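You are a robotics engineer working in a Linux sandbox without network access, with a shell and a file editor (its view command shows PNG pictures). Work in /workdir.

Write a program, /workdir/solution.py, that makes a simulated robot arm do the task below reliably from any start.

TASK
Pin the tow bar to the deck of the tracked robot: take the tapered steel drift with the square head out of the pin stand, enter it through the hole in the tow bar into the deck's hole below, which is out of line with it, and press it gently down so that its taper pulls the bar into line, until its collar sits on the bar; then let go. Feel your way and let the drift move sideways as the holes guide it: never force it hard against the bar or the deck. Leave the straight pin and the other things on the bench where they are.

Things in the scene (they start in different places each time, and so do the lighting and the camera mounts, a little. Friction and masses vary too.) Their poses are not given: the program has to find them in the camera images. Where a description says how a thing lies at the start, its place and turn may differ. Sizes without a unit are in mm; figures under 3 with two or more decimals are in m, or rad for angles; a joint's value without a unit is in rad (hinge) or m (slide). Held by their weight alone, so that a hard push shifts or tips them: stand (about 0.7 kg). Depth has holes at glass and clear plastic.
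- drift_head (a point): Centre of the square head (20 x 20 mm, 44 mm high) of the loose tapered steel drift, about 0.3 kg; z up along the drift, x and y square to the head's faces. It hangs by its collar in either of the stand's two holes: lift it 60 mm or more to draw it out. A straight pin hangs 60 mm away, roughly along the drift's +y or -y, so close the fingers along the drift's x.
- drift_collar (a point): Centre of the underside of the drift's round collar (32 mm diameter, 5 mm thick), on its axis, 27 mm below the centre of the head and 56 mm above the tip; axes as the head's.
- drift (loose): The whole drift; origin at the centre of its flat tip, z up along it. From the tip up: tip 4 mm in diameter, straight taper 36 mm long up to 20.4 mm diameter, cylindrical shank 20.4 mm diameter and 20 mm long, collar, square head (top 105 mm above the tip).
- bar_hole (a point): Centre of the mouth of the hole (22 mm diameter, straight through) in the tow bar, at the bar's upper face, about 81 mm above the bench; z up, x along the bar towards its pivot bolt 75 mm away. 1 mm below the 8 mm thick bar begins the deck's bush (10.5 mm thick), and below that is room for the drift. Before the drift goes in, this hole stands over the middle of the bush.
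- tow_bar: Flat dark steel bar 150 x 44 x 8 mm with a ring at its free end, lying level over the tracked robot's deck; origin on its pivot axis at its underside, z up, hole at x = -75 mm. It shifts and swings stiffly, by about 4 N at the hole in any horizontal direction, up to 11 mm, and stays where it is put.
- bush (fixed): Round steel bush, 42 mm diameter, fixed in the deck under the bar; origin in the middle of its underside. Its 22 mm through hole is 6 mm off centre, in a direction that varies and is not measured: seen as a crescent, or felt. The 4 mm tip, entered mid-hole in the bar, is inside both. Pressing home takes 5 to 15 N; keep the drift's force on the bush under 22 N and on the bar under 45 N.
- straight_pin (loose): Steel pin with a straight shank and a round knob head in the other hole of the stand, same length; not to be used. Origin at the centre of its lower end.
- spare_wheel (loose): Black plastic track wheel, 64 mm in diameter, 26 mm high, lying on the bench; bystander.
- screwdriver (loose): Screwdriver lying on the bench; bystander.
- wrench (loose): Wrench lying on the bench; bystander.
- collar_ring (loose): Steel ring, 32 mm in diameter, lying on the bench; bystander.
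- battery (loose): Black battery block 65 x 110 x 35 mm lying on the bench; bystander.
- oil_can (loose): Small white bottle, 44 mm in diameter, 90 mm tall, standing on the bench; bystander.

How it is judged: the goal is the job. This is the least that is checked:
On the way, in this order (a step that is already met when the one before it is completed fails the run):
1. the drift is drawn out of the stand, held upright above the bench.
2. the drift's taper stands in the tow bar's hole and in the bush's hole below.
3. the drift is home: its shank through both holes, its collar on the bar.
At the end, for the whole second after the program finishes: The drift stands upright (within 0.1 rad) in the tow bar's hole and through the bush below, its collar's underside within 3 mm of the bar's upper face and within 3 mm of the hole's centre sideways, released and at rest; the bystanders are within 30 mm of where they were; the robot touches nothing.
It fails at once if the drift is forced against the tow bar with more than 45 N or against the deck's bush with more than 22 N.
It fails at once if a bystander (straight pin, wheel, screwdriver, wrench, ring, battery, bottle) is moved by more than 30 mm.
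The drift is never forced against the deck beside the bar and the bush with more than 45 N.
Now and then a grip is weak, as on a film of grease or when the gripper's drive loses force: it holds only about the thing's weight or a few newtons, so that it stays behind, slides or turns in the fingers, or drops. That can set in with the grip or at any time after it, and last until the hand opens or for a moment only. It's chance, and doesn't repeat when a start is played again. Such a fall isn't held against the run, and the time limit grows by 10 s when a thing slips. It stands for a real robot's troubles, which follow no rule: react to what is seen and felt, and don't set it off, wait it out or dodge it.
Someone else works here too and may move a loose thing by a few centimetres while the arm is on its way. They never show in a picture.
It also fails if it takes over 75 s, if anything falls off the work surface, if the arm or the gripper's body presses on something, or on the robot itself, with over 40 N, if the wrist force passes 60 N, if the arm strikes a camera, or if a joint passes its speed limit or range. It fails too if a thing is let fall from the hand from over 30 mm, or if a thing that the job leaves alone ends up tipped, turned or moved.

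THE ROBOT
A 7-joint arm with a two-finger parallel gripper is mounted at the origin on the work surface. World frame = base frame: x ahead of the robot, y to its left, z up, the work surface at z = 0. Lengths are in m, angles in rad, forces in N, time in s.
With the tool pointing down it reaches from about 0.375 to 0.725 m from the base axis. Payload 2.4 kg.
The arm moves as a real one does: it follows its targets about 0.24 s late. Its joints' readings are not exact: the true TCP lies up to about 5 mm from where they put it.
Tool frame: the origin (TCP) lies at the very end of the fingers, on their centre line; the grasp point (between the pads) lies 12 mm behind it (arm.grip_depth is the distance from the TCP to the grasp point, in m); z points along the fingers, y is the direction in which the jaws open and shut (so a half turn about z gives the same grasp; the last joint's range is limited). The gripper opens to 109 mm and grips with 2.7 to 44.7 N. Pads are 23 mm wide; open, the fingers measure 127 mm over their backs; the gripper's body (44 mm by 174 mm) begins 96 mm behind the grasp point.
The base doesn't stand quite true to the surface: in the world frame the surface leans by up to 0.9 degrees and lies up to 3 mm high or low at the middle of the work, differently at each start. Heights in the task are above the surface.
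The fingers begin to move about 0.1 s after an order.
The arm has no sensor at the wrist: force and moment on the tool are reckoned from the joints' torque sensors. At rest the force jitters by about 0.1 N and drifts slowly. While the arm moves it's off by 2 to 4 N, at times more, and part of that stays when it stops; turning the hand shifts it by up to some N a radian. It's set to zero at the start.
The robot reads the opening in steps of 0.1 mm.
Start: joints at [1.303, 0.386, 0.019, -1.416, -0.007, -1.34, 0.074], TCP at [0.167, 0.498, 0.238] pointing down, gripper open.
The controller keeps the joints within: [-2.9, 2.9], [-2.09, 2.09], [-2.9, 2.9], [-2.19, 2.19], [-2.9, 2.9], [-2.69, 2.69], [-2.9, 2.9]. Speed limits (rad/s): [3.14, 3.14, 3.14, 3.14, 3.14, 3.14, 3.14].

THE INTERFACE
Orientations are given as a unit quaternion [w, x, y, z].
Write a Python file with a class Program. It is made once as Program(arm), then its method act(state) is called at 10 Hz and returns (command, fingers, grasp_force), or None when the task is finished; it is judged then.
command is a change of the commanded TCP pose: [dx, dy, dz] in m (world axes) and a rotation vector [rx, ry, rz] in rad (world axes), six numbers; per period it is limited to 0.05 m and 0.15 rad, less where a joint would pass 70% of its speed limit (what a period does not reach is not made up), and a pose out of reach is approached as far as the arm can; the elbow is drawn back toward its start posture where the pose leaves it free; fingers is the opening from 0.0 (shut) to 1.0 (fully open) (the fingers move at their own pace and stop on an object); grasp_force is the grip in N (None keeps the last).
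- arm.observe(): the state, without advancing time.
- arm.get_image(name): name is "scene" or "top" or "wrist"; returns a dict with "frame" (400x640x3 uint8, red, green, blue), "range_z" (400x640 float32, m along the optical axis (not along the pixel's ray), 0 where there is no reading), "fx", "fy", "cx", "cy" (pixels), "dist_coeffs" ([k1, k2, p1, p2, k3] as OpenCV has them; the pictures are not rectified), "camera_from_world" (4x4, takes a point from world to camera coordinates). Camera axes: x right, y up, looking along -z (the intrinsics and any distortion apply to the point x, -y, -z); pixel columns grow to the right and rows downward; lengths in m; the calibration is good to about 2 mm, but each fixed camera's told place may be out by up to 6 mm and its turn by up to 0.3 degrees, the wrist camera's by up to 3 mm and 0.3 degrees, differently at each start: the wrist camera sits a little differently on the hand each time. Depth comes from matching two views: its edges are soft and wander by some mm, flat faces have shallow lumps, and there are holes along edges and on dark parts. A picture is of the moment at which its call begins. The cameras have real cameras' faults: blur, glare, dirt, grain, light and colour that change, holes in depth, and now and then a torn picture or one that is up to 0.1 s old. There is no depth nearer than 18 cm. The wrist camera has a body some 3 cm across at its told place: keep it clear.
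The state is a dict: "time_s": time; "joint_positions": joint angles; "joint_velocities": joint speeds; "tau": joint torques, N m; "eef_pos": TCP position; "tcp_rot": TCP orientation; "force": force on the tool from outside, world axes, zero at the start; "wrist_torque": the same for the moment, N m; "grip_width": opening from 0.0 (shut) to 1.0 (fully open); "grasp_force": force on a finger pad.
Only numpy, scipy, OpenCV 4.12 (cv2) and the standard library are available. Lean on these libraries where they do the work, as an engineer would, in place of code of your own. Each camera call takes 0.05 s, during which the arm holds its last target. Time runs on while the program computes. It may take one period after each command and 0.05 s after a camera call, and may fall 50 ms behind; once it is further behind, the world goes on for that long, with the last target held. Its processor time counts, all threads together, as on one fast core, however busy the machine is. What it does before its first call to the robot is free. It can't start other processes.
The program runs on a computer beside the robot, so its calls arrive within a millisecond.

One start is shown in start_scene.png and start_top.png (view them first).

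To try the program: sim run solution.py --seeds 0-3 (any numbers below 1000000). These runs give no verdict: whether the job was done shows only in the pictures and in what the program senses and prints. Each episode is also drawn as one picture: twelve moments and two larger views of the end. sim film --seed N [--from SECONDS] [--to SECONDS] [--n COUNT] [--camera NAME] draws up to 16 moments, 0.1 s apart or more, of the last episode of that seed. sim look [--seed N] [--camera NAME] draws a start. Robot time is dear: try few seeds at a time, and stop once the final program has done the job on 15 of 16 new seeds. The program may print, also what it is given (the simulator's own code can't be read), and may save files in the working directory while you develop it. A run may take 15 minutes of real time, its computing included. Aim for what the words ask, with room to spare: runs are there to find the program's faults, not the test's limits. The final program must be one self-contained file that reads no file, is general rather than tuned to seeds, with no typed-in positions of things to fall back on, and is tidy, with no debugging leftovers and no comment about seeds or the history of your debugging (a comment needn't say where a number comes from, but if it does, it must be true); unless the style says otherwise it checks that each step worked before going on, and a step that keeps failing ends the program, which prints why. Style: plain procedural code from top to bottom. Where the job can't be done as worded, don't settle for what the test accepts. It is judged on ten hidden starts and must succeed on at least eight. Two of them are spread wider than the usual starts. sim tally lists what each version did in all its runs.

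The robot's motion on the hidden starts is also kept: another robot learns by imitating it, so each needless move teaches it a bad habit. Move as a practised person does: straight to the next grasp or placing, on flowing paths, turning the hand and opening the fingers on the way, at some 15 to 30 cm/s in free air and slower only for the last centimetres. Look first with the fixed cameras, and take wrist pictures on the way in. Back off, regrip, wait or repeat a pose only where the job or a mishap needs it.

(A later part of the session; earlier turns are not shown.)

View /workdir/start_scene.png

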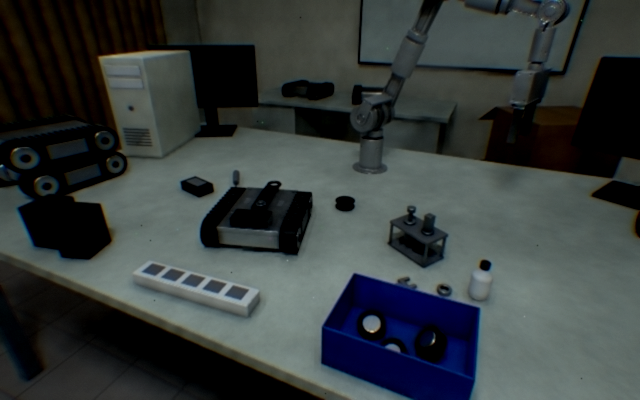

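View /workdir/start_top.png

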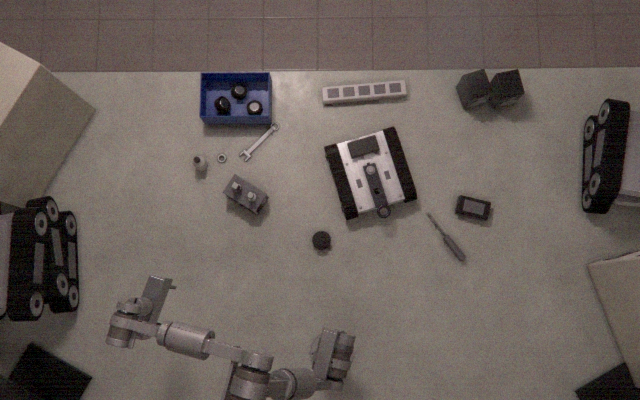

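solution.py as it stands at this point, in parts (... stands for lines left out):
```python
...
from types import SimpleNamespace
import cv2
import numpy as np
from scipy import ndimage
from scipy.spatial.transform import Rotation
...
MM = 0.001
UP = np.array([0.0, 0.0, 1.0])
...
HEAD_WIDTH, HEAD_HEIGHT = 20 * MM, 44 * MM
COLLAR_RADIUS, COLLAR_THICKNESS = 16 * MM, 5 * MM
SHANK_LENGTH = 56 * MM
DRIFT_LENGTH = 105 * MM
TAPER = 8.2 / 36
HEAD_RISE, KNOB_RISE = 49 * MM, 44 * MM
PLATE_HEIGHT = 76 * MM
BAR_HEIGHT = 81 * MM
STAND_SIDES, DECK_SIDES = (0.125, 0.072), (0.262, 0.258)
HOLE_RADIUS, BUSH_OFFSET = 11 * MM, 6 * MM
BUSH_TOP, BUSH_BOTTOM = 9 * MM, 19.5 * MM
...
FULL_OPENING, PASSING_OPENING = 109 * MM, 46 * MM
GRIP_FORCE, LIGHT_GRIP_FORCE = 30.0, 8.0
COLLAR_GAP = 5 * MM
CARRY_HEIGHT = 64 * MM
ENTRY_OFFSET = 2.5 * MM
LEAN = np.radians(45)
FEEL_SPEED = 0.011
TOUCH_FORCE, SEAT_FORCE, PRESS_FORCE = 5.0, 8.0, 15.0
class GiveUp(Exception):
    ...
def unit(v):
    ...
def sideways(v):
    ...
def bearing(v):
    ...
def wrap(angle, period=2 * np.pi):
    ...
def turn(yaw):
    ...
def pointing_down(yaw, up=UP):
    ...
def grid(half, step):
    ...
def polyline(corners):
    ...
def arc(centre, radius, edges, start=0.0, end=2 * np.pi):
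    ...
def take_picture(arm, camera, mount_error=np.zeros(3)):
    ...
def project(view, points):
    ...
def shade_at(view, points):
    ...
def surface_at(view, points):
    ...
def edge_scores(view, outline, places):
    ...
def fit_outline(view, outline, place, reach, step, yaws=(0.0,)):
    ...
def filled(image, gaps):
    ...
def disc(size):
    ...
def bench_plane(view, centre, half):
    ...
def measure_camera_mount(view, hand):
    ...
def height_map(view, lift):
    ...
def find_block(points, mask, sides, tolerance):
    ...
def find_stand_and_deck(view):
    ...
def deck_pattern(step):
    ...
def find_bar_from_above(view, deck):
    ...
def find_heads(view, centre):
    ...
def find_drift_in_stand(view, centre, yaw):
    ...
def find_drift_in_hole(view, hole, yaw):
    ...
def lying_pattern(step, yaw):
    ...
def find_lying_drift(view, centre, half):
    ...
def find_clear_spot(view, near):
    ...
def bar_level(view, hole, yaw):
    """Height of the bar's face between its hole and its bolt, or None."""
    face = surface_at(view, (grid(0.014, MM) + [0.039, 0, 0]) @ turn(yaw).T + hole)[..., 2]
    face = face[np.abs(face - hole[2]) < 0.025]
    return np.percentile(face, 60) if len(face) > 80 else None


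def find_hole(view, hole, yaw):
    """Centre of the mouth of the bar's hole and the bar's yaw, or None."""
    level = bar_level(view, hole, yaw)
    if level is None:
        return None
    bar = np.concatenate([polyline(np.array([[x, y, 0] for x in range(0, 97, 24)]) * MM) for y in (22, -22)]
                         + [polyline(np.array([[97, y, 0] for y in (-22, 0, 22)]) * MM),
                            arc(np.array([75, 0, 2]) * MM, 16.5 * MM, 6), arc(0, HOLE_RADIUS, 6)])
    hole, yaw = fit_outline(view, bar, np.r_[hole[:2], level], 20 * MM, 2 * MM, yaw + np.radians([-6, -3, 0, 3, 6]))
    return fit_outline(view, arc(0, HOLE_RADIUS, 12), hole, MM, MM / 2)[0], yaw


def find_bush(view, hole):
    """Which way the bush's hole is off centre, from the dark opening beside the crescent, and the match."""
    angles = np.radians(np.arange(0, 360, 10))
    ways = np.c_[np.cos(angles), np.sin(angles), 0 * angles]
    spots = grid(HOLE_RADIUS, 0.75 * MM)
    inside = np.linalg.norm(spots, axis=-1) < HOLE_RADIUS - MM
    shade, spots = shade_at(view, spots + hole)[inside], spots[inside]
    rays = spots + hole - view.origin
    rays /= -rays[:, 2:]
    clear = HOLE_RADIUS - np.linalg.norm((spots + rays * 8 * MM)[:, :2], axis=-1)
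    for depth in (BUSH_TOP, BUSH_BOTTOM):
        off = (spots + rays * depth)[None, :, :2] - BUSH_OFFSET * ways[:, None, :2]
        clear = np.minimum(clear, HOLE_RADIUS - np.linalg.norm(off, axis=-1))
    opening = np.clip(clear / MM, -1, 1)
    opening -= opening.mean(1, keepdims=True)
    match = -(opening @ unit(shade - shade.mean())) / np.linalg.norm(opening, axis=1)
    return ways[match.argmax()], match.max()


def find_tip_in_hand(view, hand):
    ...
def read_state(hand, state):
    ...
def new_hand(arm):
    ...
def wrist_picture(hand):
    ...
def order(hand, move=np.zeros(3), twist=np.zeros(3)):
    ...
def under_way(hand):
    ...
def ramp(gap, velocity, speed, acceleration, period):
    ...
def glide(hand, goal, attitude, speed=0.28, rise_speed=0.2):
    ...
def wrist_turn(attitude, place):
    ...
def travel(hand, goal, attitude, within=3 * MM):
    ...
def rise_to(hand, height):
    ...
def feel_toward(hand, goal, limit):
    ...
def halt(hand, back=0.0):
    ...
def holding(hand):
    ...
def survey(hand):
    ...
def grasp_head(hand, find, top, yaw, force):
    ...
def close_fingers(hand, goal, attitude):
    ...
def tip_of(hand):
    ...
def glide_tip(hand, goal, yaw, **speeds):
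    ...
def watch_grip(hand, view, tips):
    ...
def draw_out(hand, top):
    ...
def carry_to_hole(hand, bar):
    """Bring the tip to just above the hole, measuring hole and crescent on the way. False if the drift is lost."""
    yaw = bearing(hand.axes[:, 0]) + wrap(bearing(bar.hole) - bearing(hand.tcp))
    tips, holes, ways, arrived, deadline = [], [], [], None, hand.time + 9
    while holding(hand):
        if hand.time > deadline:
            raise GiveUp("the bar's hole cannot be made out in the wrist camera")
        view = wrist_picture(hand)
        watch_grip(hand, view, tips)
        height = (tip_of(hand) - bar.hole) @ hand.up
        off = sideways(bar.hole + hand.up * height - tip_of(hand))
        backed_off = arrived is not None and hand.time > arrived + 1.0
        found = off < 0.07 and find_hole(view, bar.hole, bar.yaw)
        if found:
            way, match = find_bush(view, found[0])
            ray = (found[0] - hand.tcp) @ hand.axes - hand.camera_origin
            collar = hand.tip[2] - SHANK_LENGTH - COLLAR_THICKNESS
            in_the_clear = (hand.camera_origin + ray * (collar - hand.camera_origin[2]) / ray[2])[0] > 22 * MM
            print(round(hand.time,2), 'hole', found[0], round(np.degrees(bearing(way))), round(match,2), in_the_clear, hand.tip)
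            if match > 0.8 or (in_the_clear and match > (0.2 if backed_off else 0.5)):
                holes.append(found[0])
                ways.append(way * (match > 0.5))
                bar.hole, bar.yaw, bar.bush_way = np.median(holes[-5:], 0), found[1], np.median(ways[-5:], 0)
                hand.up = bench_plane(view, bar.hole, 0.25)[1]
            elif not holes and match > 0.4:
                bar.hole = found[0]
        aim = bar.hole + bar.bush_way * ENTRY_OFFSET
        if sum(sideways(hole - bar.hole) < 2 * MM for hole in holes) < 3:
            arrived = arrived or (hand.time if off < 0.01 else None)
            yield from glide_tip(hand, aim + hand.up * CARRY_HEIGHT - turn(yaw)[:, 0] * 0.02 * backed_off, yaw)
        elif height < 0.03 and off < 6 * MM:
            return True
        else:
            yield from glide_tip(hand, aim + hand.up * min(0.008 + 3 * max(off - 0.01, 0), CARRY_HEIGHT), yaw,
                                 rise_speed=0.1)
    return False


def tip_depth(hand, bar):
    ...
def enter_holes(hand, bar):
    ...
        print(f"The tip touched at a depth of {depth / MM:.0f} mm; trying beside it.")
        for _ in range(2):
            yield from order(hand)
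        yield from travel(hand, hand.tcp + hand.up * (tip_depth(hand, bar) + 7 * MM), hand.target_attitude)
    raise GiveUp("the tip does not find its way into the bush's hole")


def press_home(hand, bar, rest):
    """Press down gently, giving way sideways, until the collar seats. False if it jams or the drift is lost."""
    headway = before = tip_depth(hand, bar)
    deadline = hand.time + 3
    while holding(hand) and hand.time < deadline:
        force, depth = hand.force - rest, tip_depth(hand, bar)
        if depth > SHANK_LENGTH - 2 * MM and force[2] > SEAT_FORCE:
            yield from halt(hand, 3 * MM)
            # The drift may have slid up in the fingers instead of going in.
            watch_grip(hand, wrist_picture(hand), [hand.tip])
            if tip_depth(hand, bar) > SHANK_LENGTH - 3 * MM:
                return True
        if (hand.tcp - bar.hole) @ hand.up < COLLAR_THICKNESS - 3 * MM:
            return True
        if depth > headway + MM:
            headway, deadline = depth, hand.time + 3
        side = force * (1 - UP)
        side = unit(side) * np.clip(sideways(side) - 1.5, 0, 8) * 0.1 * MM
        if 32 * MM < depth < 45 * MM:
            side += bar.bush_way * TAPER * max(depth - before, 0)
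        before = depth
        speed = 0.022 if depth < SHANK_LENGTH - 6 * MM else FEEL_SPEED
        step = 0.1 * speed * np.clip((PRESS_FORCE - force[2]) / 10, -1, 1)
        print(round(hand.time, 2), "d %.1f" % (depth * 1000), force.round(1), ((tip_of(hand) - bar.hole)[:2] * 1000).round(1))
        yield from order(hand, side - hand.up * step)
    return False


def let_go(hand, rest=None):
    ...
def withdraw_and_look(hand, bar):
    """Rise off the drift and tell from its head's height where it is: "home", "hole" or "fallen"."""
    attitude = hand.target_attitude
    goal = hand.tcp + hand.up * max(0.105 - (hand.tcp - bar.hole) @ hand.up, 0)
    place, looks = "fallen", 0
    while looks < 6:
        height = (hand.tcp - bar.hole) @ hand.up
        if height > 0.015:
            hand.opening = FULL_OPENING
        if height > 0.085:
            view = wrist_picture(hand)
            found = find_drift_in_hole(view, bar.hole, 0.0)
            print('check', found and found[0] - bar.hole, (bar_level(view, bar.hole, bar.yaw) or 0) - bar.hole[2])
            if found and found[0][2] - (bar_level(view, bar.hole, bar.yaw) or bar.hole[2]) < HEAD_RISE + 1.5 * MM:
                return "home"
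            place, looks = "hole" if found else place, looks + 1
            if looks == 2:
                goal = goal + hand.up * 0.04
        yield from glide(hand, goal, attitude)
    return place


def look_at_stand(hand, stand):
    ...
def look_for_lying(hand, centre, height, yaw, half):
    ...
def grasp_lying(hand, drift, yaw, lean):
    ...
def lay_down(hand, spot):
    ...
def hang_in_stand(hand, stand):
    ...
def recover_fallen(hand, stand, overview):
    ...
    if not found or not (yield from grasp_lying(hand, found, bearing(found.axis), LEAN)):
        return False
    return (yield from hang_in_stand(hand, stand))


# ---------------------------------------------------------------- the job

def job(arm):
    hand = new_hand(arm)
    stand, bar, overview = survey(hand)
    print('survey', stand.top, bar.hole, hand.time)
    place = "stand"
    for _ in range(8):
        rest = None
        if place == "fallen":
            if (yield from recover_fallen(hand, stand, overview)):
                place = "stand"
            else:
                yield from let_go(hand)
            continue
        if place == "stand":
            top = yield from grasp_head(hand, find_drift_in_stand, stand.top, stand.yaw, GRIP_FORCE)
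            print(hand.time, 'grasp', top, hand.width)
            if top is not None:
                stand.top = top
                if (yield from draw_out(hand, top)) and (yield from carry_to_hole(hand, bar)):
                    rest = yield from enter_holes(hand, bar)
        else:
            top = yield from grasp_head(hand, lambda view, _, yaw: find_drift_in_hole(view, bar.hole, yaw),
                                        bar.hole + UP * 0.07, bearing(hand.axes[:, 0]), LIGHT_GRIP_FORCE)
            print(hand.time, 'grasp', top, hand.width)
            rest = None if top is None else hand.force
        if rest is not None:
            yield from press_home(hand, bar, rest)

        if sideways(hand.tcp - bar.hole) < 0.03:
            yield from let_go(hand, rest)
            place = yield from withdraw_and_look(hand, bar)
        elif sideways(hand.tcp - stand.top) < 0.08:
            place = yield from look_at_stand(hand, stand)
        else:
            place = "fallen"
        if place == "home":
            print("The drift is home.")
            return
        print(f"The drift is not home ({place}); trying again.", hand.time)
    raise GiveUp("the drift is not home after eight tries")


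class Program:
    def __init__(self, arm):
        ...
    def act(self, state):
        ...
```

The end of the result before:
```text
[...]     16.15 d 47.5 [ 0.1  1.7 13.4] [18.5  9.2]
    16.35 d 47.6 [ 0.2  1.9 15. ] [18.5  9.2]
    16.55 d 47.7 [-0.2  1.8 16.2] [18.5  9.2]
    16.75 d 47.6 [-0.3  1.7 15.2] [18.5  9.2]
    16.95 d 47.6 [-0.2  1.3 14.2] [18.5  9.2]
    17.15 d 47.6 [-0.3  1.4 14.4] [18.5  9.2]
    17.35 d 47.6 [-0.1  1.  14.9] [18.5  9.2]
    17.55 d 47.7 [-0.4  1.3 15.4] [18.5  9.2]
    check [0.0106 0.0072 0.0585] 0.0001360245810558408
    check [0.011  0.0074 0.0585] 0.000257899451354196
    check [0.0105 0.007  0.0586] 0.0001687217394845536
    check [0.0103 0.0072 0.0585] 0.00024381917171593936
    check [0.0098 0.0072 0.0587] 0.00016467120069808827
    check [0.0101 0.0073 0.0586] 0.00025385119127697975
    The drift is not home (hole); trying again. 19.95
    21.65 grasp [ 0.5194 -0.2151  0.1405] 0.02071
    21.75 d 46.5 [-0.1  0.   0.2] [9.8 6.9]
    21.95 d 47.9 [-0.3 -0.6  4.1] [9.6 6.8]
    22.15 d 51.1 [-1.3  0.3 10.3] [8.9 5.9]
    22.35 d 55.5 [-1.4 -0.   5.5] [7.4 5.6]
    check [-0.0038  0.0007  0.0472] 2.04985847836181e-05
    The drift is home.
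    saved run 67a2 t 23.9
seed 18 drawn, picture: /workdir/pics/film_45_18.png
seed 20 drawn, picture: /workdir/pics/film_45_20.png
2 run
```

```bash
cd /workdir; python3 - <<'E'
import re
s=open('solution.py').read()
def rep(a,b):
    global s
    assert s.count(a)==1,(a,s.count(a));s=s.replace(a,b)
def between(a,b,new):
    global s
    i=s.index(a);j=s.index(b,i);s=s[:i]+new+s[j:]
s=re.sub(r'''(?m)^ *print\((round\(|hand\.time|'check'|'survey'|"lying|"spot|"hung).*\n''','',s)
rep('trying again.", hand.time)','trying again.")')
between("def find_hole(view","def find_bush",'''def find_hole(view, hole, yaw, doubt):
    """Centre of the mouth of the bar's hole, within the doubt of the given one, and the bar's yaw, or None."""
    bar = np.concatenate([polyline(np.array([[x, y, 0] for x in range(0, 97, 24)]) * MM) for y in (22, -22)]
                         + [polyline(np.array([[97, y, 0] for y in (-22, 0, 22)]) * MM),
                            arc(np.array([75, 0, 2]) * MM, 16.5 * MM, 6), arc(0, HOLE_RADIUS, 6)])
    for reach, step, degrees in ((doubt, 2 * MM, [-6, -3, 0, 3, 6]), (2 * MM, MM, [-1.5, 0, 1.5])):
        level = bar_level(view, hole, yaw)
        if level is None:
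            return None
        hole, yaw = fit_outline(view, bar, np.r_[hole[:2], level], reach, step, yaw + np.radians(degrees))
    return fit_outline(view, arc(0, HOLE_RADIUS, 12), hole, MM, MM / 2)[0], yaw


''')
rep("find_hole(view, bar.hole, bar.yaw)","find_hole(view, bar.hole, bar.yaw, 0.01 if len(holes) > 1 else 0.026)")
rep("HEAD_RISE + 1.5 * MM","HEAD_RISE + MM")
rep("30.0, 8.0","30.0, 4.0")
rep("while looks < 6:","while looks < (3 if place == \"hole\" else 6):")
between("def job(arm)","        if sideways(hand.tcp - bar.hole) < 0.03",'''def job(arm):
    hand = new_hand(arm)
    stand, bar, overview = survey(hand)
    place = "stand"
    for _ in range(8):
        if place == "fallen":
            if (yield from recover_fallen(hand, stand, overview)):
                place = "stand"
            else:
                print("The fallen drift was not picked up; trying again.")
                yield from let_go(hand)
                continue

        rest = None
        if place == "stand":
            top = yield from grasp_head(hand, find_drift_in_stand, stand.top, stand.yaw, GRIP_FORCE)
            if top is not None:
                stand.top = top
                if (yield from draw_out(hand, top)) and (yield from carry_to_hole(hand, bar)):
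                    rest = yield from enter_holes(hand, bar)
        else:
            rest = yield from straighten_in_hole(hand, bar)
        if rest is not None and not (yield from press_home(hand, bar, rest)):
            print("The collar was not felt to seat.")

''')
rep("sideways(hand.tcp - bar.hole) < 0.03:","sideways(hand.tcp - bar.hole) < 0.035:")
rep("def press_home",'''def straighten_in_hole(hand, bar):
    """Grip lightly a drift left leaning in the hole and stand it up. Returns the force reading at rest, or None."""
    top = yield from grasp_head(hand, lambda view, _, yaw: find_drift_in_hole(view, bar.hole, yaw),
                                bar.hole + UP * 0.07, bearing(hand.axes[:, 0]), LIGHT_GRIP_FORCE)
    if top is None:
        return None
    rest = hand.force
    yield from feel_toward(hand, np.r_[(bar.hole + bar.bush_way * ENTRY_OFFSET)[:2], hand.tcp[2] + 6 * MM], 8.0)
    return rest


def press_home''')
open('solution.py','w').write(s)
E
cat solution.py; awk 'length>120' solution.py
```

```text
"""Pin the tow bar to the tracked robot's deck with the tapered drift."""
from types import SimpleNamespace

import cv2
import numpy as np
from scipy import ndimage
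from scipy.spatial.transform import Rotation

cv2.setNumThreads(1)
MM = 0.001
UP = np.array([0.0, 0.0, 1.0])

# The parts.
HEAD_WIDTH, HEAD_HEIGHT = 20 * MM, 44 * MM
COLLAR_RADIUS, COLLAR_THICKNESS = 16 * MM, 5 * MM
SHANK_LENGTH = 56 * MM
DRIFT_LENGTH = 105 * MM
TAPER = 8.2 / 36
HEAD_RISE, KNOB_RISE = 49 * MM, 44 * MM
PLATE_HEIGHT = 76 * MM
BAR_HEIGHT = 81 * MM
STAND_SIDES, DECK_SIDES = (0.125, 0.072), (0.262, 0.258)
HOLE_RADIUS, BUSH_OFFSET = 11 * MM, 6 * MM
BUSH_TOP, BUSH_BOTTOM = 9 * MM, 19.5 * MM

# The hand.
FULL_OPENING, PASSING_OPENING = 109 * MM, 46 * MM
GRIP_FORCE, LIGHT_GRIP_FORCE = 30.0, 4.0
COLLAR_GAP = 5 * MM
CARRY_HEIGHT = 64 * MM
ENTRY_OFFSET = 2.5 * MM
LEAN = np.radians(45)
FEEL_SPEED = 0.011
TOUCH_FORCE, SEAT_FORCE, PRESS_FORCE = 5.0, 8.0, 15.0


class GiveUp(Exception):
    """A step keeps failing; the message says which."""


# ---------------------------------------------------------------- geometry

def unit(v):
    return v / max(np.linalg.norm(v), 1e-9)


def sideways(v):
    return np.hypot(v[0], v[1])


def bearing(v):
    return np.arctan2(v[1], v[0])


def wrap(angle, period=2 * np.pi):
    return (angle + period / 2) % period - period / 2


def turn(yaw):
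    return Rotation.from_rotvec(UP * yaw).as_matrix()


def pointing_down(yaw, up=UP):
    """Tool orientation with the fingers along -up and the tool's x at the given yaw."""
    return Rotation.from_rotvec(np.cross(UP, up)) * Rotation.from_euler("xz", [np.pi, yaw])


def grid(half, step):
    """Level square of points about the origin; rows run along x, columns along y."""
    ticks = np.arange(-round(half / step), round(half / step) + 1) * step
    x, y = np.meshgrid(ticks, ticks, indexing="ij")
    return np.stack([x, y, np.zeros_like(x)], -1)


def polyline(corners):
    """Outline (edges x samples x 3) through the corners."""
    corners = np.asarray(corners, float)
    share = np.linspace(0.15, 0.85, 6)[:, None]
    return np.array([a + share * (b - a) for a, b in zip(corners[:-1], corners[1:])])


def arc(centre, radius, edges, start=0.0, end=2 * np.pi):
    """Outline (edges x samples x 3) of a level arc."""
    angle = np.linspace(start, end, edges * 6).reshape(edges, 6)
    return np.stack([np.cos(angle), np.sin(angle), 0 * angle], -1) * radius + centre


# ---------------------------------------------------------------- pictures

def take_picture(arm, camera, mount_error=np.zeros(3)):
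    image = arm.get_image(camera)
    pose = np.linalg.inv(image["camera_from_world"])
    grey = image["frame"].astype(np.float32) @ np.float32([1, 1, 1])
    shade = cv2.GaussianBlur(np.sqrt(grey / max(grey.mean(), 1.0)), (0, 0), 0.9)
    slope = cv2.merge([cv2.Sobel(shade, -1, 1, 0, scale=0.125), cv2.Sobel(shade, -1, 0, 1, scale=0.125)])
    return SimpleNamespace(axes=pose[:3, :3], origin=pose[:3, 3] + pose[:3, :3] @ mount_error,
                           lens=image, depth=image["range_z"], shade=shade, slope=slope)


def project(view, points):
    local = (points - view.origin) @ view.axes
    x, y = local[..., 0] / -local[..., 2], local[..., 1] / local[..., 2]
    r2, lens = x * x + y * y, view.lens
    k1, k2, _, _, k3 = lens["dist_coeffs"]
    gain = 1 + r2 * (k1 + r2 * (k2 + r2 * k3))
    return np.stack([x * gain * lens["fx"] + lens["cx"], y * gain * lens["fy"] + lens["cy"]], -1).astype(np.float32)


def shade_at(view, points):
    return cv2.remap(view.shade, project(view, points), None, cv2.INTER_LINEAR, borderMode=cv2.BORDER_REPLICATE)


def surface_at(view, points):
    """What the depth picture shows on the rays through a 2-D array of points (NaN: no reading)."""
    depth = cv2.remap(view.depth, project(view, points), None, cv2.INTER_NEAREST)
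    rays = points - view.origin
    return view.origin + rays * (np.where(depth > 0, depth, np.nan) / -(rays @ view.axes[:, 2]))[..., None]


def edge_scores(view, outline, places):
    """How well the picture's edges follow the outline when it is put at each of the places."""
    pixels = project(view, outline + places[len(places) // 2])
    along = np.gradient(pixels, axis=1)
    across = along[..., ::-1] * np.float32([1, -1]) / (np.linalg.norm(along, axis=-1, keepdims=True) + 1e-9)
    pixels = project(view, outline.reshape(1, -1, 3) + places[:, None])
    slope = cv2.remap(view.slope, pixels, None, cv2.INTER_LINEAR).reshape(len(places), *across.shape)
    return np.sqrt(np.abs(np.einsum("pesk,esk->pe", slope, across)) / outline.shape[1]).mean(1)


def fit_outline(view, outline, place, reach, step, yaws=(0.0,)):
    """Slide and turn an outline onto the picture's edges, coarsely and then finely: place and yaw."""
    best, yaw = -1.0, yaws[0]
    for offsets in (grid(reach, step), grid(step, step / 4)):
        places = place + offsets.reshape(-1, 3)
        for trial in yaws:
            scores = edge_scores(view, outline @ turn(trial).T, places)
            if scores.max() > best:
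                best, place, yaw = scores.max(), places[scores.argmax()], trial
    return place, yaw


def filled(image, gaps):
    """The image with its gaps taken from the nearest readings."""
    return image[tuple(ndimage.distance_transform_edt(gaps, return_distances=False, return_indices=True))]


def disc(size):
    return cv2.getStructuringElement(cv2.MORPH_ELLIPSE, (size, size))


def bench_plane(view, centre, half):
    """Height of the bench under the centre and its normal."""
    points = surface_at(view, grid(half, half / 30) + [centre[0], centre[1], 0]).reshape(-1, 3)
    points = points[np.abs(points[:, 2]) < 0.035] - [centre[0], centre[1], 0]
    if len(points) < 200:
        return 0.0, UP
    terms = np.c_[points[:, :2], np.ones(len(points))]
    plane = np.array([0, 0, np.median(points[:, 2])])
    for _ in range(4):
        miss = np.abs(terms @ plane - points[:, 2])
        near = miss <= 2.5 * np.median(miss)
        plane = np.linalg.lstsq(terms[near], points[near, 2], rcond=None)[0]
    return plane[2], unit(np.array([-plane[0], -plane[1], 1.0]))


# ---------------------------------------------------------------- finding things

def measure_camera_mount(view, hand):
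    """Error in the wrist camera's told place (camera axes), from the open fingers' pads."""
    pads = np.concatenate([
        polyline(np.array([[11, s * 57, -1], [11, s * 54.5, -1], [0, s * 54.5, -1], [-11, s * 54.5, -1],
                           [-10.8, s * 54.5, -29], [-10.6, s * 54.5, -57], [-10.6, s * 57.5, -57]]) * MM)
        for s in (1, -1)])
    pads = pads @ hand.axes.T + hand.tcp
    shift = np.zeros(3)
    for step, count in ((MM, 5), (MM / 4, 4)):
        shifts = shift + (np.indices((2 * count + 1,) * 3).reshape(3, -1).T - count) * step
        shift = shifts[edge_scores(view, pads, shifts).argmax()]
    return -shift @ view.axes


def height_map(view, lift):
    """Points every 4 mm at a lift above the bench before the arm, and the height of what is seen there."""
    centre = np.array([0.5, 0.0, 0.0])
    centre[2], up = bench_plane(view, centre, 0.35)
    points = grid(0.7, 4 * MM)[70:290]
    points = centre + points + UP * (lift - points @ up)[..., None]
    height = ((surface_at(view, points) - centre) @ up).astype(np.float32)
    return points, cv2.GaussianBlur(filled(height, np.isnan(height)), (0, 0), 1.2)


def find_block(points, mask, sides, tolerance):
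    """The patch of the mask within reach that has these sides: its centre on the bench and its long side's yaw."""
    best, block = tolerance, None
    for contour in cv2.findContours(mask, cv2.RETR_EXTERNAL, cv2.CHAIN_APPROX_NONE)[0]:
        rim = points[contour[:, 0, 1], contour[:, 0, 0]]
        middle, size, degrees = cv2.minAreaRect(np.float32(rim[:, :2]))
        miss = np.abs(np.sort(size)[::-1] - sides).max()
        if 0.3 < sideways(middle) < 0.85 and miss < best:
            best = miss
            block = np.array([*middle, rim[:, 2].mean() - BAR_HEIGHT]), np.radians(degrees + 90 * (size[0] < size[1]))
    return block


def find_stand_and_deck(view):
    """The stand and the tracked robot in the top camera's depth, told apart by their size."""
    points, height = height_map(view, BAR_HEIGHT)
    raised = ndimage.binary_fill_holes((height > 0.045) & (height < 0.16)).astype(np.uint8)
    wide = cv2.morphologyEx(raised, cv2.MORPH_OPEN, disc(25))
    narrow = cv2.morphologyEx(raised & (1 - cv2.dilate(wide, disc(5))), cv2.MORPH_OPEN, disc(11))
    return find_block(points, narrow, STAND_SIDES, 0.045), find_block(points, wide, DECK_SIDES, 0.06)


def deck_pattern(step):
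    """The tracked robot from above, about the bar's hole: 1 light, -1 dark, 0 not compared."""
    x, y = np.moveaxis(grid(0.2, step)[..., :2] / MM, -1, 0)
    y = np.abs(y)
    pattern = np.where((x > -45) & (x < 190) & (y < 125), np.where(y < 80, 1.0, -1.0), 0.0)
    pattern[(x > -53) & (x < 97) & (y < 22)] = -1
    pattern[np.hypot(x - 75, y) < 16] = 1
    pattern[(x > 130) & (x < 185) & (y < 50)] = -1
    compared = pattern != 0
    pattern[compared] -= pattern[compared].mean()
    return np.float32(pattern)


def find_bar_from_above(view, deck):
    """Rough place of the bar's hole and yaw of the bar, from the deck's light and dark parts."""
    centre, side_yaw = deck
    step = 5 * MM
    pattern = deck_pattern(step)[28:, 13:-13]
    patch = grid(0.225, step)[28:, 13:-13]
    best = (-np.inf,)
    for yaw in side_yaw + np.radians(np.add.outer([0, 90, 180, 270], [-8, -4, 0, 4, 8]).ravel()):
        guess = centre + turn(yaw) @ [-0.07, 0, BAR_HEIGHT]
        match = cv2.matchTemplate(shade_at(view, patch @ turn(yaw).T + guess), pattern, cv2.TM_CCORR)
        if match.max() > best[0]:
            best = (match.max(), guess + turn(yaw) @ grid(0.025, step).reshape(-1, 3)[match.argmax()], yaw)
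    return best[1:]


def find_heads(view, centre):
    """Heads standing above the stand's plate near the centre: top centre and rise over the plate."""
    points = grid(0.11, 1.5 * MM) + centre
    seen = surface_at(view, points)
    height = seen[..., 2] - centre[2]
    tops = ndimage.binary_closing(np.abs(height) < 0.02, iterations=2)
    labels, count = ndimage.label(ndimage.binary_opening(tops, iterations=2))
    heads = []
    for label in range(1, count + 1):
        blob = seen[(labels == label) & (np.abs(height) < 0.02)]
        if not 80 < len(blob) < 500:
            continue
        blob = blob[blob[:, 2] > np.percentile(blob[:, 2], 75) - 2.5 * MM]
        top = np.array([*blob[:, :2].mean(0), np.median(blob[:, 2])])
        near = np.linalg.norm(seen[..., :2] - top[:2], axis=-1)
        drop = top[2] - seen[..., 2][(near > 0.02) & (near < 0.04)]
        drop = drop[(drop > 0.036) & (drop < 0.058)]
        if len(drop) > 80:
            heads.append((top, np.median(drop)))
    return heads


def find_drift_in_stand(view, centre, yaw):
    """Centre of the top of the drift's head and the yaw of its faces, or None."""
    square = polyline(np.array([[1, 1, 0], [0, 1, 0], [-1, 1, 0], [-1, 0, 0], [-1, -1, 0], [0, -1, 0],
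                                [1, -1, 0], [1, 0, 0], [1, 1, 0]]) * HEAD_WIDTH / 2)
    for top, rise in find_heads(view, centre):
        if abs(rise - HEAD_RISE) < (HEAD_RISE - KNOB_RISE) / 2:
            facing = bearing(view.origin - top) - yaw
            collar = arc(-UP * HEAD_HEIGHT, COLLAR_RADIUS, 6, facing - 1.4, facing + 1.4)
            return fit_outline(view, np.concatenate([square, collar]), top, 4.5 * MM, 1.5 * MM,
                               yaw + np.radians(np.arange(-18, 19, 3)))
    return None


def find_drift_in_hole(view, hole, yaw):
    """Centre of the top of the head of a drift that stands in the bar's hole, or None."""
    seen = surface_at(view, grid(0.06, MM) + hole + UP * 0.06).reshape(-1, 3)
    height = seen[:, 2] - hole[2]
    beyond_fingers = (view.origin - seen) @ view.axes[:, 2] > 0.197
    seen = seen[beyond_fingers & (height > 0.04) & (np.linalg.norm(seen[:, :2] - hole[:2], axis=1) < 0.045)]
    if len(seen) < 200:
        return None
    top = seen[seen[:, 2] > np.percentile(seen[:, 2], 90) - 5 * MM]
    return np.array([*top[:, :2].mean(0), np.median(top[:, 2])]), yaw


def lying_pattern(step, yaw):
    """Height of a lying drift over its support, about the centre of its head, its tip toward the yaw."""
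    along, across = np.moveaxis((grid(0.1, step) @ turn(yaw))[..., :2] / MM, -1, 0)
    radius = np.interp(along, [-22, 21.9, 22, 27, 27.1, 47, 83], [11, 11, 16, 16, 11, 11, 3], left=0, right=0)
    return np.float32(np.abs(across) < radius), np.float32((np.abs(across) < 26) & (along > -42))


def find_lying_drift(view, centre, half):
    """A drift lying near the centre (centre of its head, axis toward its tip, whether the head is hemmed in), or None."""
    step = 2 * MM
    points = grid(half + 0.1, step) + [centre[0], centre[1], 0]
    seen = surface_at(view, grid(half + 0.13, 1.2 * MM) + points[len(points) // 2, len(points) // 2]).reshape(-1, 3)
    cells = np.round((seen[:, :2] - points[0, 0, :2]) / step)
    keep = (cells >= 0).all(1) & (cells < len(points)).all(1) & (seen[:, 2] < 0.135)
    height = np.full(points.shape[:2], -1.0, np.float32)
    np.maximum.at(height, tuple(cells[keep].astype(int).T), seen[keep, 2])
    ridges = cv2.morphologyEx(cv2.medianBlur(filled(height, height < -0.5), 3), cv2.MORPH_TOPHAT, disc(19))
    ridges = np.clip(ridges / (14 * MM), 0, 1).astype(np.float32)
    best, yaw = 0.0, 0.0
    for trials in (np.arange(0, 360, 10), np.arange(-6, 7, 1.5)):
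        for trial in yaw + np.radians(trials):
            shape, window = lying_pattern(step, trial)
            common = cv2.matchTemplate(ridges, shape, cv2.TM_CCORR)
            overlap = common / (shape.sum() + cv2.matchTemplate(ridges, window, cv2.TM_CCORR) - common)
            if overlap.max() > best:
                best, yaw = overlap.max(), trial
                head = points[50:-50, 50:-50].reshape(-1, 3)[overlap.argmax()]
    if best < 0.5:
        return None
    along, across, _ = ((seen - head) @ turn(yaw)).T
    tops = [seen[(np.abs(along - at * MM) < 7 * MM) & (np.abs(across) < 4 * MM), 2] for at in (0, 24.5, 40)]
    if min(map(len, tops)) < 10:
        return None
    head_top, collar_top, shank_top = np.median(tops[0]), np.percentile(tops[1], 85), np.median(tops[2])
    pitch = (shank_top - head_top) / (40 * MM)
    if abs(pitch) > 0.5 or collar_top - head_top - pitch * 24.5 * MM < 2 * MM:
        return None
    in_the_way = (seen[:, 2] > head_top + 0.02) & (np.abs(across) < 0.045)
    at_head, at_shank = (np.sum(in_the_way & (np.abs(along - at * MM) < 0.02)) for at in (0, 42))
    return SimpleNamespace(head=head + UP * (head_top - HEAD_WIDTH / 2), axis=unit(turn(yaw)[:, 0] + UP * pitch),
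                           hemmed_in=at_head > at_shank + 5)


def find_clear_spot(view, near):
    """A bare piece of bench within reach, with room for the leaning hand, in the top camera's picture."""
< truncated lines 334-613 >
...  raise GiveUp("the bar's hole cannot be made out in the wrist camera")
        view = wrist_picture(hand)
        watch_grip(hand, view, tips)
        height = (tip_of(hand) - bar.hole) @ hand.up
        off = sideways(bar.hole + hand.up * height - tip_of(hand))
        backed_off = arrived is not None and hand.time > arrived + 1.0
        found = off < 0.07 and find_hole(view, bar.hole, bar.yaw, 0.01 if len(holes) > 1 else 0.026)
        if found:
            way, match = find_bush(view, found[0])
            ray = (found[0] - hand.tcp) @ hand.axes - hand.camera_origin
            collar = hand.tip[2] - SHANK_LENGTH - COLLAR_THICKNESS
            in_the_clear = (hand.camera_origin + ray * (collar - hand.camera_origin[2]) / ray[2])[0] > 22 * MM
            if match > 0.8 or (in_the_clear and match > (0.2 if backed_off else 0.5)):
                holes.append(found[0])
                ways.append(way * (match > 0.5))
                bar.hole, bar.yaw, bar.bush_way = np.median(holes[-5:], 0), found[1], np.median(ways[-5:], 0)
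                hand.up = bench_plane(view, bar.hole, 0.25)[1]
            elif not holes and match > 0.4:
                bar.hole = found[0]
        aim = bar.hole + bar.bush_way * ENTRY_OFFSET
        if sum(sideways(hole - bar.hole) < 2 * MM for hole in holes) < 3:
            arrived = arrived or (hand.time if off < 0.01 else None)
            yield from glide_tip(hand, aim + hand.up * CARRY_HEIGHT - turn(yaw)[:, 0] * 0.02 * backed_off, yaw)
        elif height < 0.03 and off < 6 * MM:
            return True
        else:
            yield from glide_tip(hand, aim + hand.up * min(0.008 + 3 * max(off - 0.01, 0), CARRY_HEIGHT), yaw,
                                 rise_speed=0.1)
    return False


def tip_depth(hand, bar):
    return (bar.hole - tip_of(hand)) @ hand.up


def enter_holes(hand, bar):
    """Feel the tip through the bar's hole into the bush's. Returns the force reading in free air, or None."""
    yaw = bearing(hand.axes[:, 0])
    first = bar.bush_way * ENTRY_OFFSET
    around = [first + turn(bearing(bar.bush_way) + angle)[:, 0] * 4.5 * MM for angle in np.radians([0, 180, 90, -90])]
    for offset in [first] + around:
        forces, lined_up, deadline = [hand.force], False, hand.time + 6
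        while holding(hand) and hand.time < deadline:
            depth, aim = tip_depth(hand, bar), bar.hole + offset
            if depth < -3 * MM:
                forces.append(hand.force)
            rest = np.median(forces[-5:], 0)
            if hand.force[2] - rest[2] > TOUCH_FORCE:
                break
            if depth > BUSH_TOP + 4 * MM:
                return rest
            lined_up = lined_up or sideways(aim - hand.up * depth - tip_of(hand)) < 1.5 * MM
            commanded = (bar.hole - hand.target - hand.axes @ hand.tip) @ hand.up
            speed = np.interp(commanded, [-0.02, -0.004, 0.004], [0.07, 0.02, FEEL_SPEED])
            goal = aim - hand.up * (commanded + 0.01 if lined_up else min(commanded + 0.01, -4 * MM))
            yield from glide_tip(hand, goal, yaw, rise_speed=speed)
        if not holding(hand):
            return None
        yield from halt(hand, 3 * MM)
        tip = find_tip_in_hand(wrist_picture(hand), hand)
        if tip is None or tip[2] - hand.tip[2] > BUSH_TOP + 6 * MM - depth:
            print("The drift has slid down into the hole.")
            return None
        hand.tip[2] = tip[2]
        print(f"The tip touched at a depth of {depth / MM:.0f} mm; trying beside it.")
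        for _ in range(2):
            yield from order(hand)
        yield from travel(hand, hand.tcp + hand.up * (tip_depth(hand, bar) + 7 * MM), hand.target_attitude)
    raise GiveUp("the tip does not find its way into the bush's hole")


def straighten_in_hole(hand, bar):
    """Grip lightly a drift left leaning in the hole and stand it up. Returns the force reading at rest, or None."""
    top = yield from grasp_head(hand, lambda view, _, yaw: find_drift_in_hole(view, bar.hole, yaw),
                                bar.hole + UP * 0.07, bearing(hand.axes[:, 0]), LIGHT_GRIP_FORCE)
    if top is None:
        return None
    rest = hand.force
    yield from feel_toward(hand, np.r_[(bar.hole + bar.bush_way * ENTRY_OFFSET)[:2], hand.tcp[2] + 6 * MM], 8.0)
    return rest


def press_home(hand, bar, rest):
    """Press down gently, giving way sideways, until the collar seats. False if it jams or the drift is lost."""
    headway = before = tip_depth(hand, bar)
    deadline = hand.time + 3
    while holding(hand) and hand.time < deadline:
        force, depth = hand.force - rest, tip_depth(hand, bar)
        if depth > SHANK_LENGTH - 2 * MM and force[2] > SEAT_FORCE:
            yield from halt(hand, 3 * MM)
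            # The drift may have slid up in the fingers instead of going in.
            watch_grip(hand, wrist_picture(hand), [hand.tip])
            if tip_depth(hand, bar) > SHANK_LENGTH - 3 * MM:
                return True
        if (hand.tcp - bar.hole) @ hand.up < COLLAR_THICKNESS - 3 * MM:
            return True
        if depth > headway + MM:
            headway, deadline = depth, hand.time + 3
        side = force * (1 - UP)
        side = unit(side) * np.clip(sideways(side) - 1.5, 0, 8) * 0.1 * MM
        if 32 * MM < depth < 45 * MM:
            side += bar.bush_way * TAPER * max(depth - before, 0)
        before = depth
        speed = 0.022 if depth < SHANK_LENGTH - 6 * MM else FEEL_SPEED
        step = 0.1 * speed * np.clip((PRESS_FORCE - force[2]) / 10, -1, 1)
        yield from order(hand, side - hand.up * step)
    return False


def let_go(hand, rest=None):
    """Take the load off, so that the arm does not spring when the fingers open, and open them."""
    if rest is None:
        yield from halt(hand, 2 * MM)
    for _ in range(5):
        if rest is not None and hand.force[2] - rest[2] > SEAT_FORCE:
            yield from order(hand, hand.up * MM)
    hand.opening = PASSING_OPENING
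    for _ in range(2):
        yield from order(hand)


def withdraw_and_look(hand, bar):
    """Rise off the drift and tell from its head's height where it is: "home", "hole" or "fallen"."""
    attitude = hand.target_attitude
    goal = hand.tcp + hand.up * max(0.105 - (hand.tcp - bar.hole) @ hand.up, 0)
    place, looks = "fallen", 0
    while looks < (3 if place == "hole" else 6):
        height = (hand.tcp - bar.hole) @ hand.up
        if height > 0.015:
            hand.opening = FULL_OPENING
        if height > 0.085:
            view = wrist_picture(hand)
            found = find_drift_in_hole(view, bar.hole, 0.0)
            if found and found[0][2] - (bar_level(view, bar.hole, bar.yaw) or bar.hole[2]) < HEAD_RISE + MM:
                return "home"
            place, looks = "hole" if found else place, looks + 1
            if looks == 2:
                goal = goal + hand.up * 0.04
        yield from glide(hand, goal, attitude)
    return place


def look_at_stand(hand, stand):
    """After a failed grip at the stand, open the hand and tell where the drift is: "stand" or "fallen"."""
    if holding(hand):
        yield from let_go(hand)
    hand.opening = FULL_OPENING
    attitude, yaw = hand.target_attitude, bearing(hand.axes[:, 0])
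    yield from rise_to(hand, stand.top[2] + 0.04)
    for look in range(16):
        found = find_drift_in_stand(wrist_picture(hand), stand.top, yaw)
        if found:
            stand.top, stand.yaw = found
            return "stand"
        yield from glide(hand, stand.top + UP * 0.04 + (UP - hand.axes[:, 0]) * 0.05 * (look > 7), attitude)
    return "fallen"


# ---------------------------------------------------------------- after a fall

def look_for_lying(hand, centre, height, yaw, half):
    """Put the camera over the centre and look for the lying drift."""
    hand.opening = FULL_OPENING
    goal = np.array([*centre[:2], height]) - turn(yaw)[:, 0] * 0.035
    goal[:2] *= np.clip(sideways(goal), 0.38, 0.68) / sideways(goal)
    yield from travel(hand, goal, pointing_down(yaw), 6 * MM)
    for _ in range(2):
        yield from order(hand)
        found = find_lying_drift(wrist_picture(hand), centre, half)
        if found:
            return found
    return None


def grasp_lying(hand, drift, yaw, lean):
    """Grip the lying drift, the fingers leaning toward the tool's x. True if it is in the hand."""
    attitude = pointing_down(yaw) * Rotation.from_euler("y", lean)
    goal = drift.head + drift.axis * 42 * MM * drift.hemmed_in + attitude.apply(UP) * (2 * MM if lean else 7 * MM)
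    hand.opening, hand.grip_force = 0.036, GRIP_FORCE
    yield from travel(hand, np.array([*goal[:2], goal[2] + 0.03 if lean else 0.125]), attitude, 2 * MM)
    reached = yield from feel_toward(hand, goal, 7.0)
    if not reached and hand.tcp[2] > goal[2] + 8 * MM:
        return False
    yield from close_fingers(hand, hand.tcp, attitude)
    hand.head, hand.drift_axis = (drift.head - hand.tcp) @ hand.axes * [1, 0, 1], drift.axis @ hand.axes * [1, 0, 1]
    return hand.width > 0.016


def lay_down(hand, spot):
    """Lay the drift on the spot, its tip slanting toward the arm's base. Returns the tip's yaw, or None if it is lost."""
    tip_yaw = bearing(spot) + np.copysign(2.0, wrap(bearing(hand.axes @ hand.drift_axis) - bearing(hand.tcp)))
    attitude = pointing_down(tip_yaw if hand.drift_axis[0] > 0 else tip_yaw + np.pi)
    spot = spot - attitude.apply(hand.head) * (1 - UP)
    yield from rise_to(hand, 0.17)
    yield from travel(hand, spot + UP * 0.17, attitude, 0.06)
    yield from travel(hand, spot + UP * 0.035, attitude, 5 * MM)
    if hand.width < 0.016:
        return None
    yield from feel_toward(hand, spot - UP * 0.01, 5.0)
    yield from let_go(hand)
    return tip_yaw


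def hang_in_stand(hand, stand):
    """Turn the drift upright with the leaning hand and hang it back in its hole in the stand. False if it is lost."""
    yaw = bearing(stand.top) + np.copysign(1.5, wrist_turn(hand.attitude, hand.tcp))
    attitude = pointing_down(yaw) * Rotation.from_euler("y", -np.arctan2(hand.drift_axis[0], hand.drift_axis[2]))
    seated = stand.top - UP * HEAD_HEIGHT / 2 - attitude.apply(hand.head)
    yield from rise_to(hand, 0.2)
    yield from travel(hand, seated + UP * 0.13, attitude, 0.02)
    for along, across in ((0, 0), (-9, 0), (9, 0), (0, 9), (0, -9)):
        if hand.width < 0.016:
            return False
        goal = seated + turn(yaw) @ [along * MM, across * MM, 0]
        yield from travel(hand, goal + UP * (SHANK_LENGTH + 0.01), attitude, 1.5 * MM)
        yield from feel_toward(hand, goal + UP * 8 * MM, 7.0)
        if hand.tcp[2] - seated[2] < 0.028:
            break
        yield from travel(hand, goal + UP * (SHANK_LENGTH + 0.012), attitude)
    else:
        raise GiveUp("the drift does not go back into the stand")
    yield from let_go(hand)
    yield from travel(hand, hand.tcp + UP * 0.07 - hand.axes[:, 2] * 0.02, attitude, 0.02)
    stand.yaw += wrap(yaw - stand.yaw, np.pi / 2)
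    hand.opening = FULL_OPENING
    yield from travel(hand, stand.top + UP * 0.09, pointing_down(stand.yaw), 0.02)
    return True


def recover_fallen(hand, stand, overview):
    """Find the lying drift and hang it back in the stand. False if a grip fails on the way."""
    last = hand.tcp + unit(stand.top - hand.tcp) * min(0.1, sideways(stand.top - hand.tcp) / 2)
    yield from rise_to(hand, 0.2)
    for ahead, left in ((0, 0), (0.14, 0), (-0.14, 0), (0, 0.2), (0, -0.2)):
        centre = last + turn(bearing(last)) @ [ahead, left, 0]
        found = yield from look_for_lying(hand, centre, 0.3, bearing(centre), 0.18)
        if found:
            break
    else:
        raise GiveUp("the fallen drift is nowhere to be seen")
    yaw = bearing(found.head) + wrap(bearing(found.axis) - bearing(found.head), np.pi)
    found = (yield from look_for_lying(hand, found.head + found.axis * 0.03, found.head[2] + 0.17, yaw, 0.06)) or found
    if not (yield from grasp_lying(hand, found, yaw + wrap(bearing(found.axis) - yaw, np.pi), 0.0)):
        return False
    # Where it fell there is seldom room for a leaning hand, so it is first moved to a clear spot.
    spot = find_clear_spot(overview, found.head)
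    yaw = yield from lay_down(hand, spot)
    if yaw is None:
        return False
    yield from rise_to(hand, 0.08)
    found = yield from look_for_lying(hand, spot + turn(yaw)[:, 0] * 0.03, 0.14, yaw, 0.06)
    if not found or not (yield from grasp_lying(hand, found, bearing(found.axis), LEAN)):
        return False
    return (yield from hang_in_stand(hand, stand))


# ---------------------------------------------------------------- the job

def job(arm):
    hand = new_hand(arm)
    stand, bar, overview = survey(hand)
    place = "stand"
    for _ in range(8):
        if place == "fallen":
            if (yield from recover_fallen(hand, stand, overview)):
                place = "stand"
            else:
                print("The fallen drift was not picked up; trying again.")
                yield from let_go(hand)
                continue

        rest = None
        if place == "stand":
            top = yield from grasp_head(hand, find_drift_in_stand, stand.top, stand.yaw, GRIP_FORCE)
            if top is not None:
                stand.top = top
                if (yield from draw_out(hand, top)) and (yield from carry_to_hole(hand, bar)):
                    rest = yield from enter_holes(hand, bar)
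        else:
            rest = yield from straighten_in_hole(hand, bar)
        if rest is not None and not (yield from press_home(hand, bar, rest)):
            print("The collar was not felt to seat.")

        if sideways(hand.tcp - bar.hole) < 0.035:
            yield from let_go(hand, rest)
            place = yield from withdraw_and_look(hand, bar)
        elif sideways(hand.tcp - stand.top) < 0.08:
            place = yield from look_at_stand(hand, stand)
        else:
            place = "fallen"
        if place == "home":
            print("The drift is home.")
            return
        print(f"The drift is not home ({place}); trying again.")
    raise GiveUp("the drift is not home after eight tries")


class Program:
    def __init__(self, arm):
        self.steps = job(arm)
        self.started = False

    def act(self, state):
        try:
            command = self.steps.send(state if self.started else None)
        except StopIteration:
            return None
        except GiveUp as reason:
            print("Stopped:", reason)
            return None
        self.started = True
        return command
    """A drift lying near the centre (centre of its head, axis toward its tip, whether the head is hemmed in), or None."""
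    wanted = unit(gap) * min(speed, distance / period, np.sqrt(change ** 2 / 4 + 2 * acceleration * distance) - change / 2)
    """Lay the drift on the spot, its tip slanting toward the arm's base. Returns the tip's yaw, or None if it is lost."""
```

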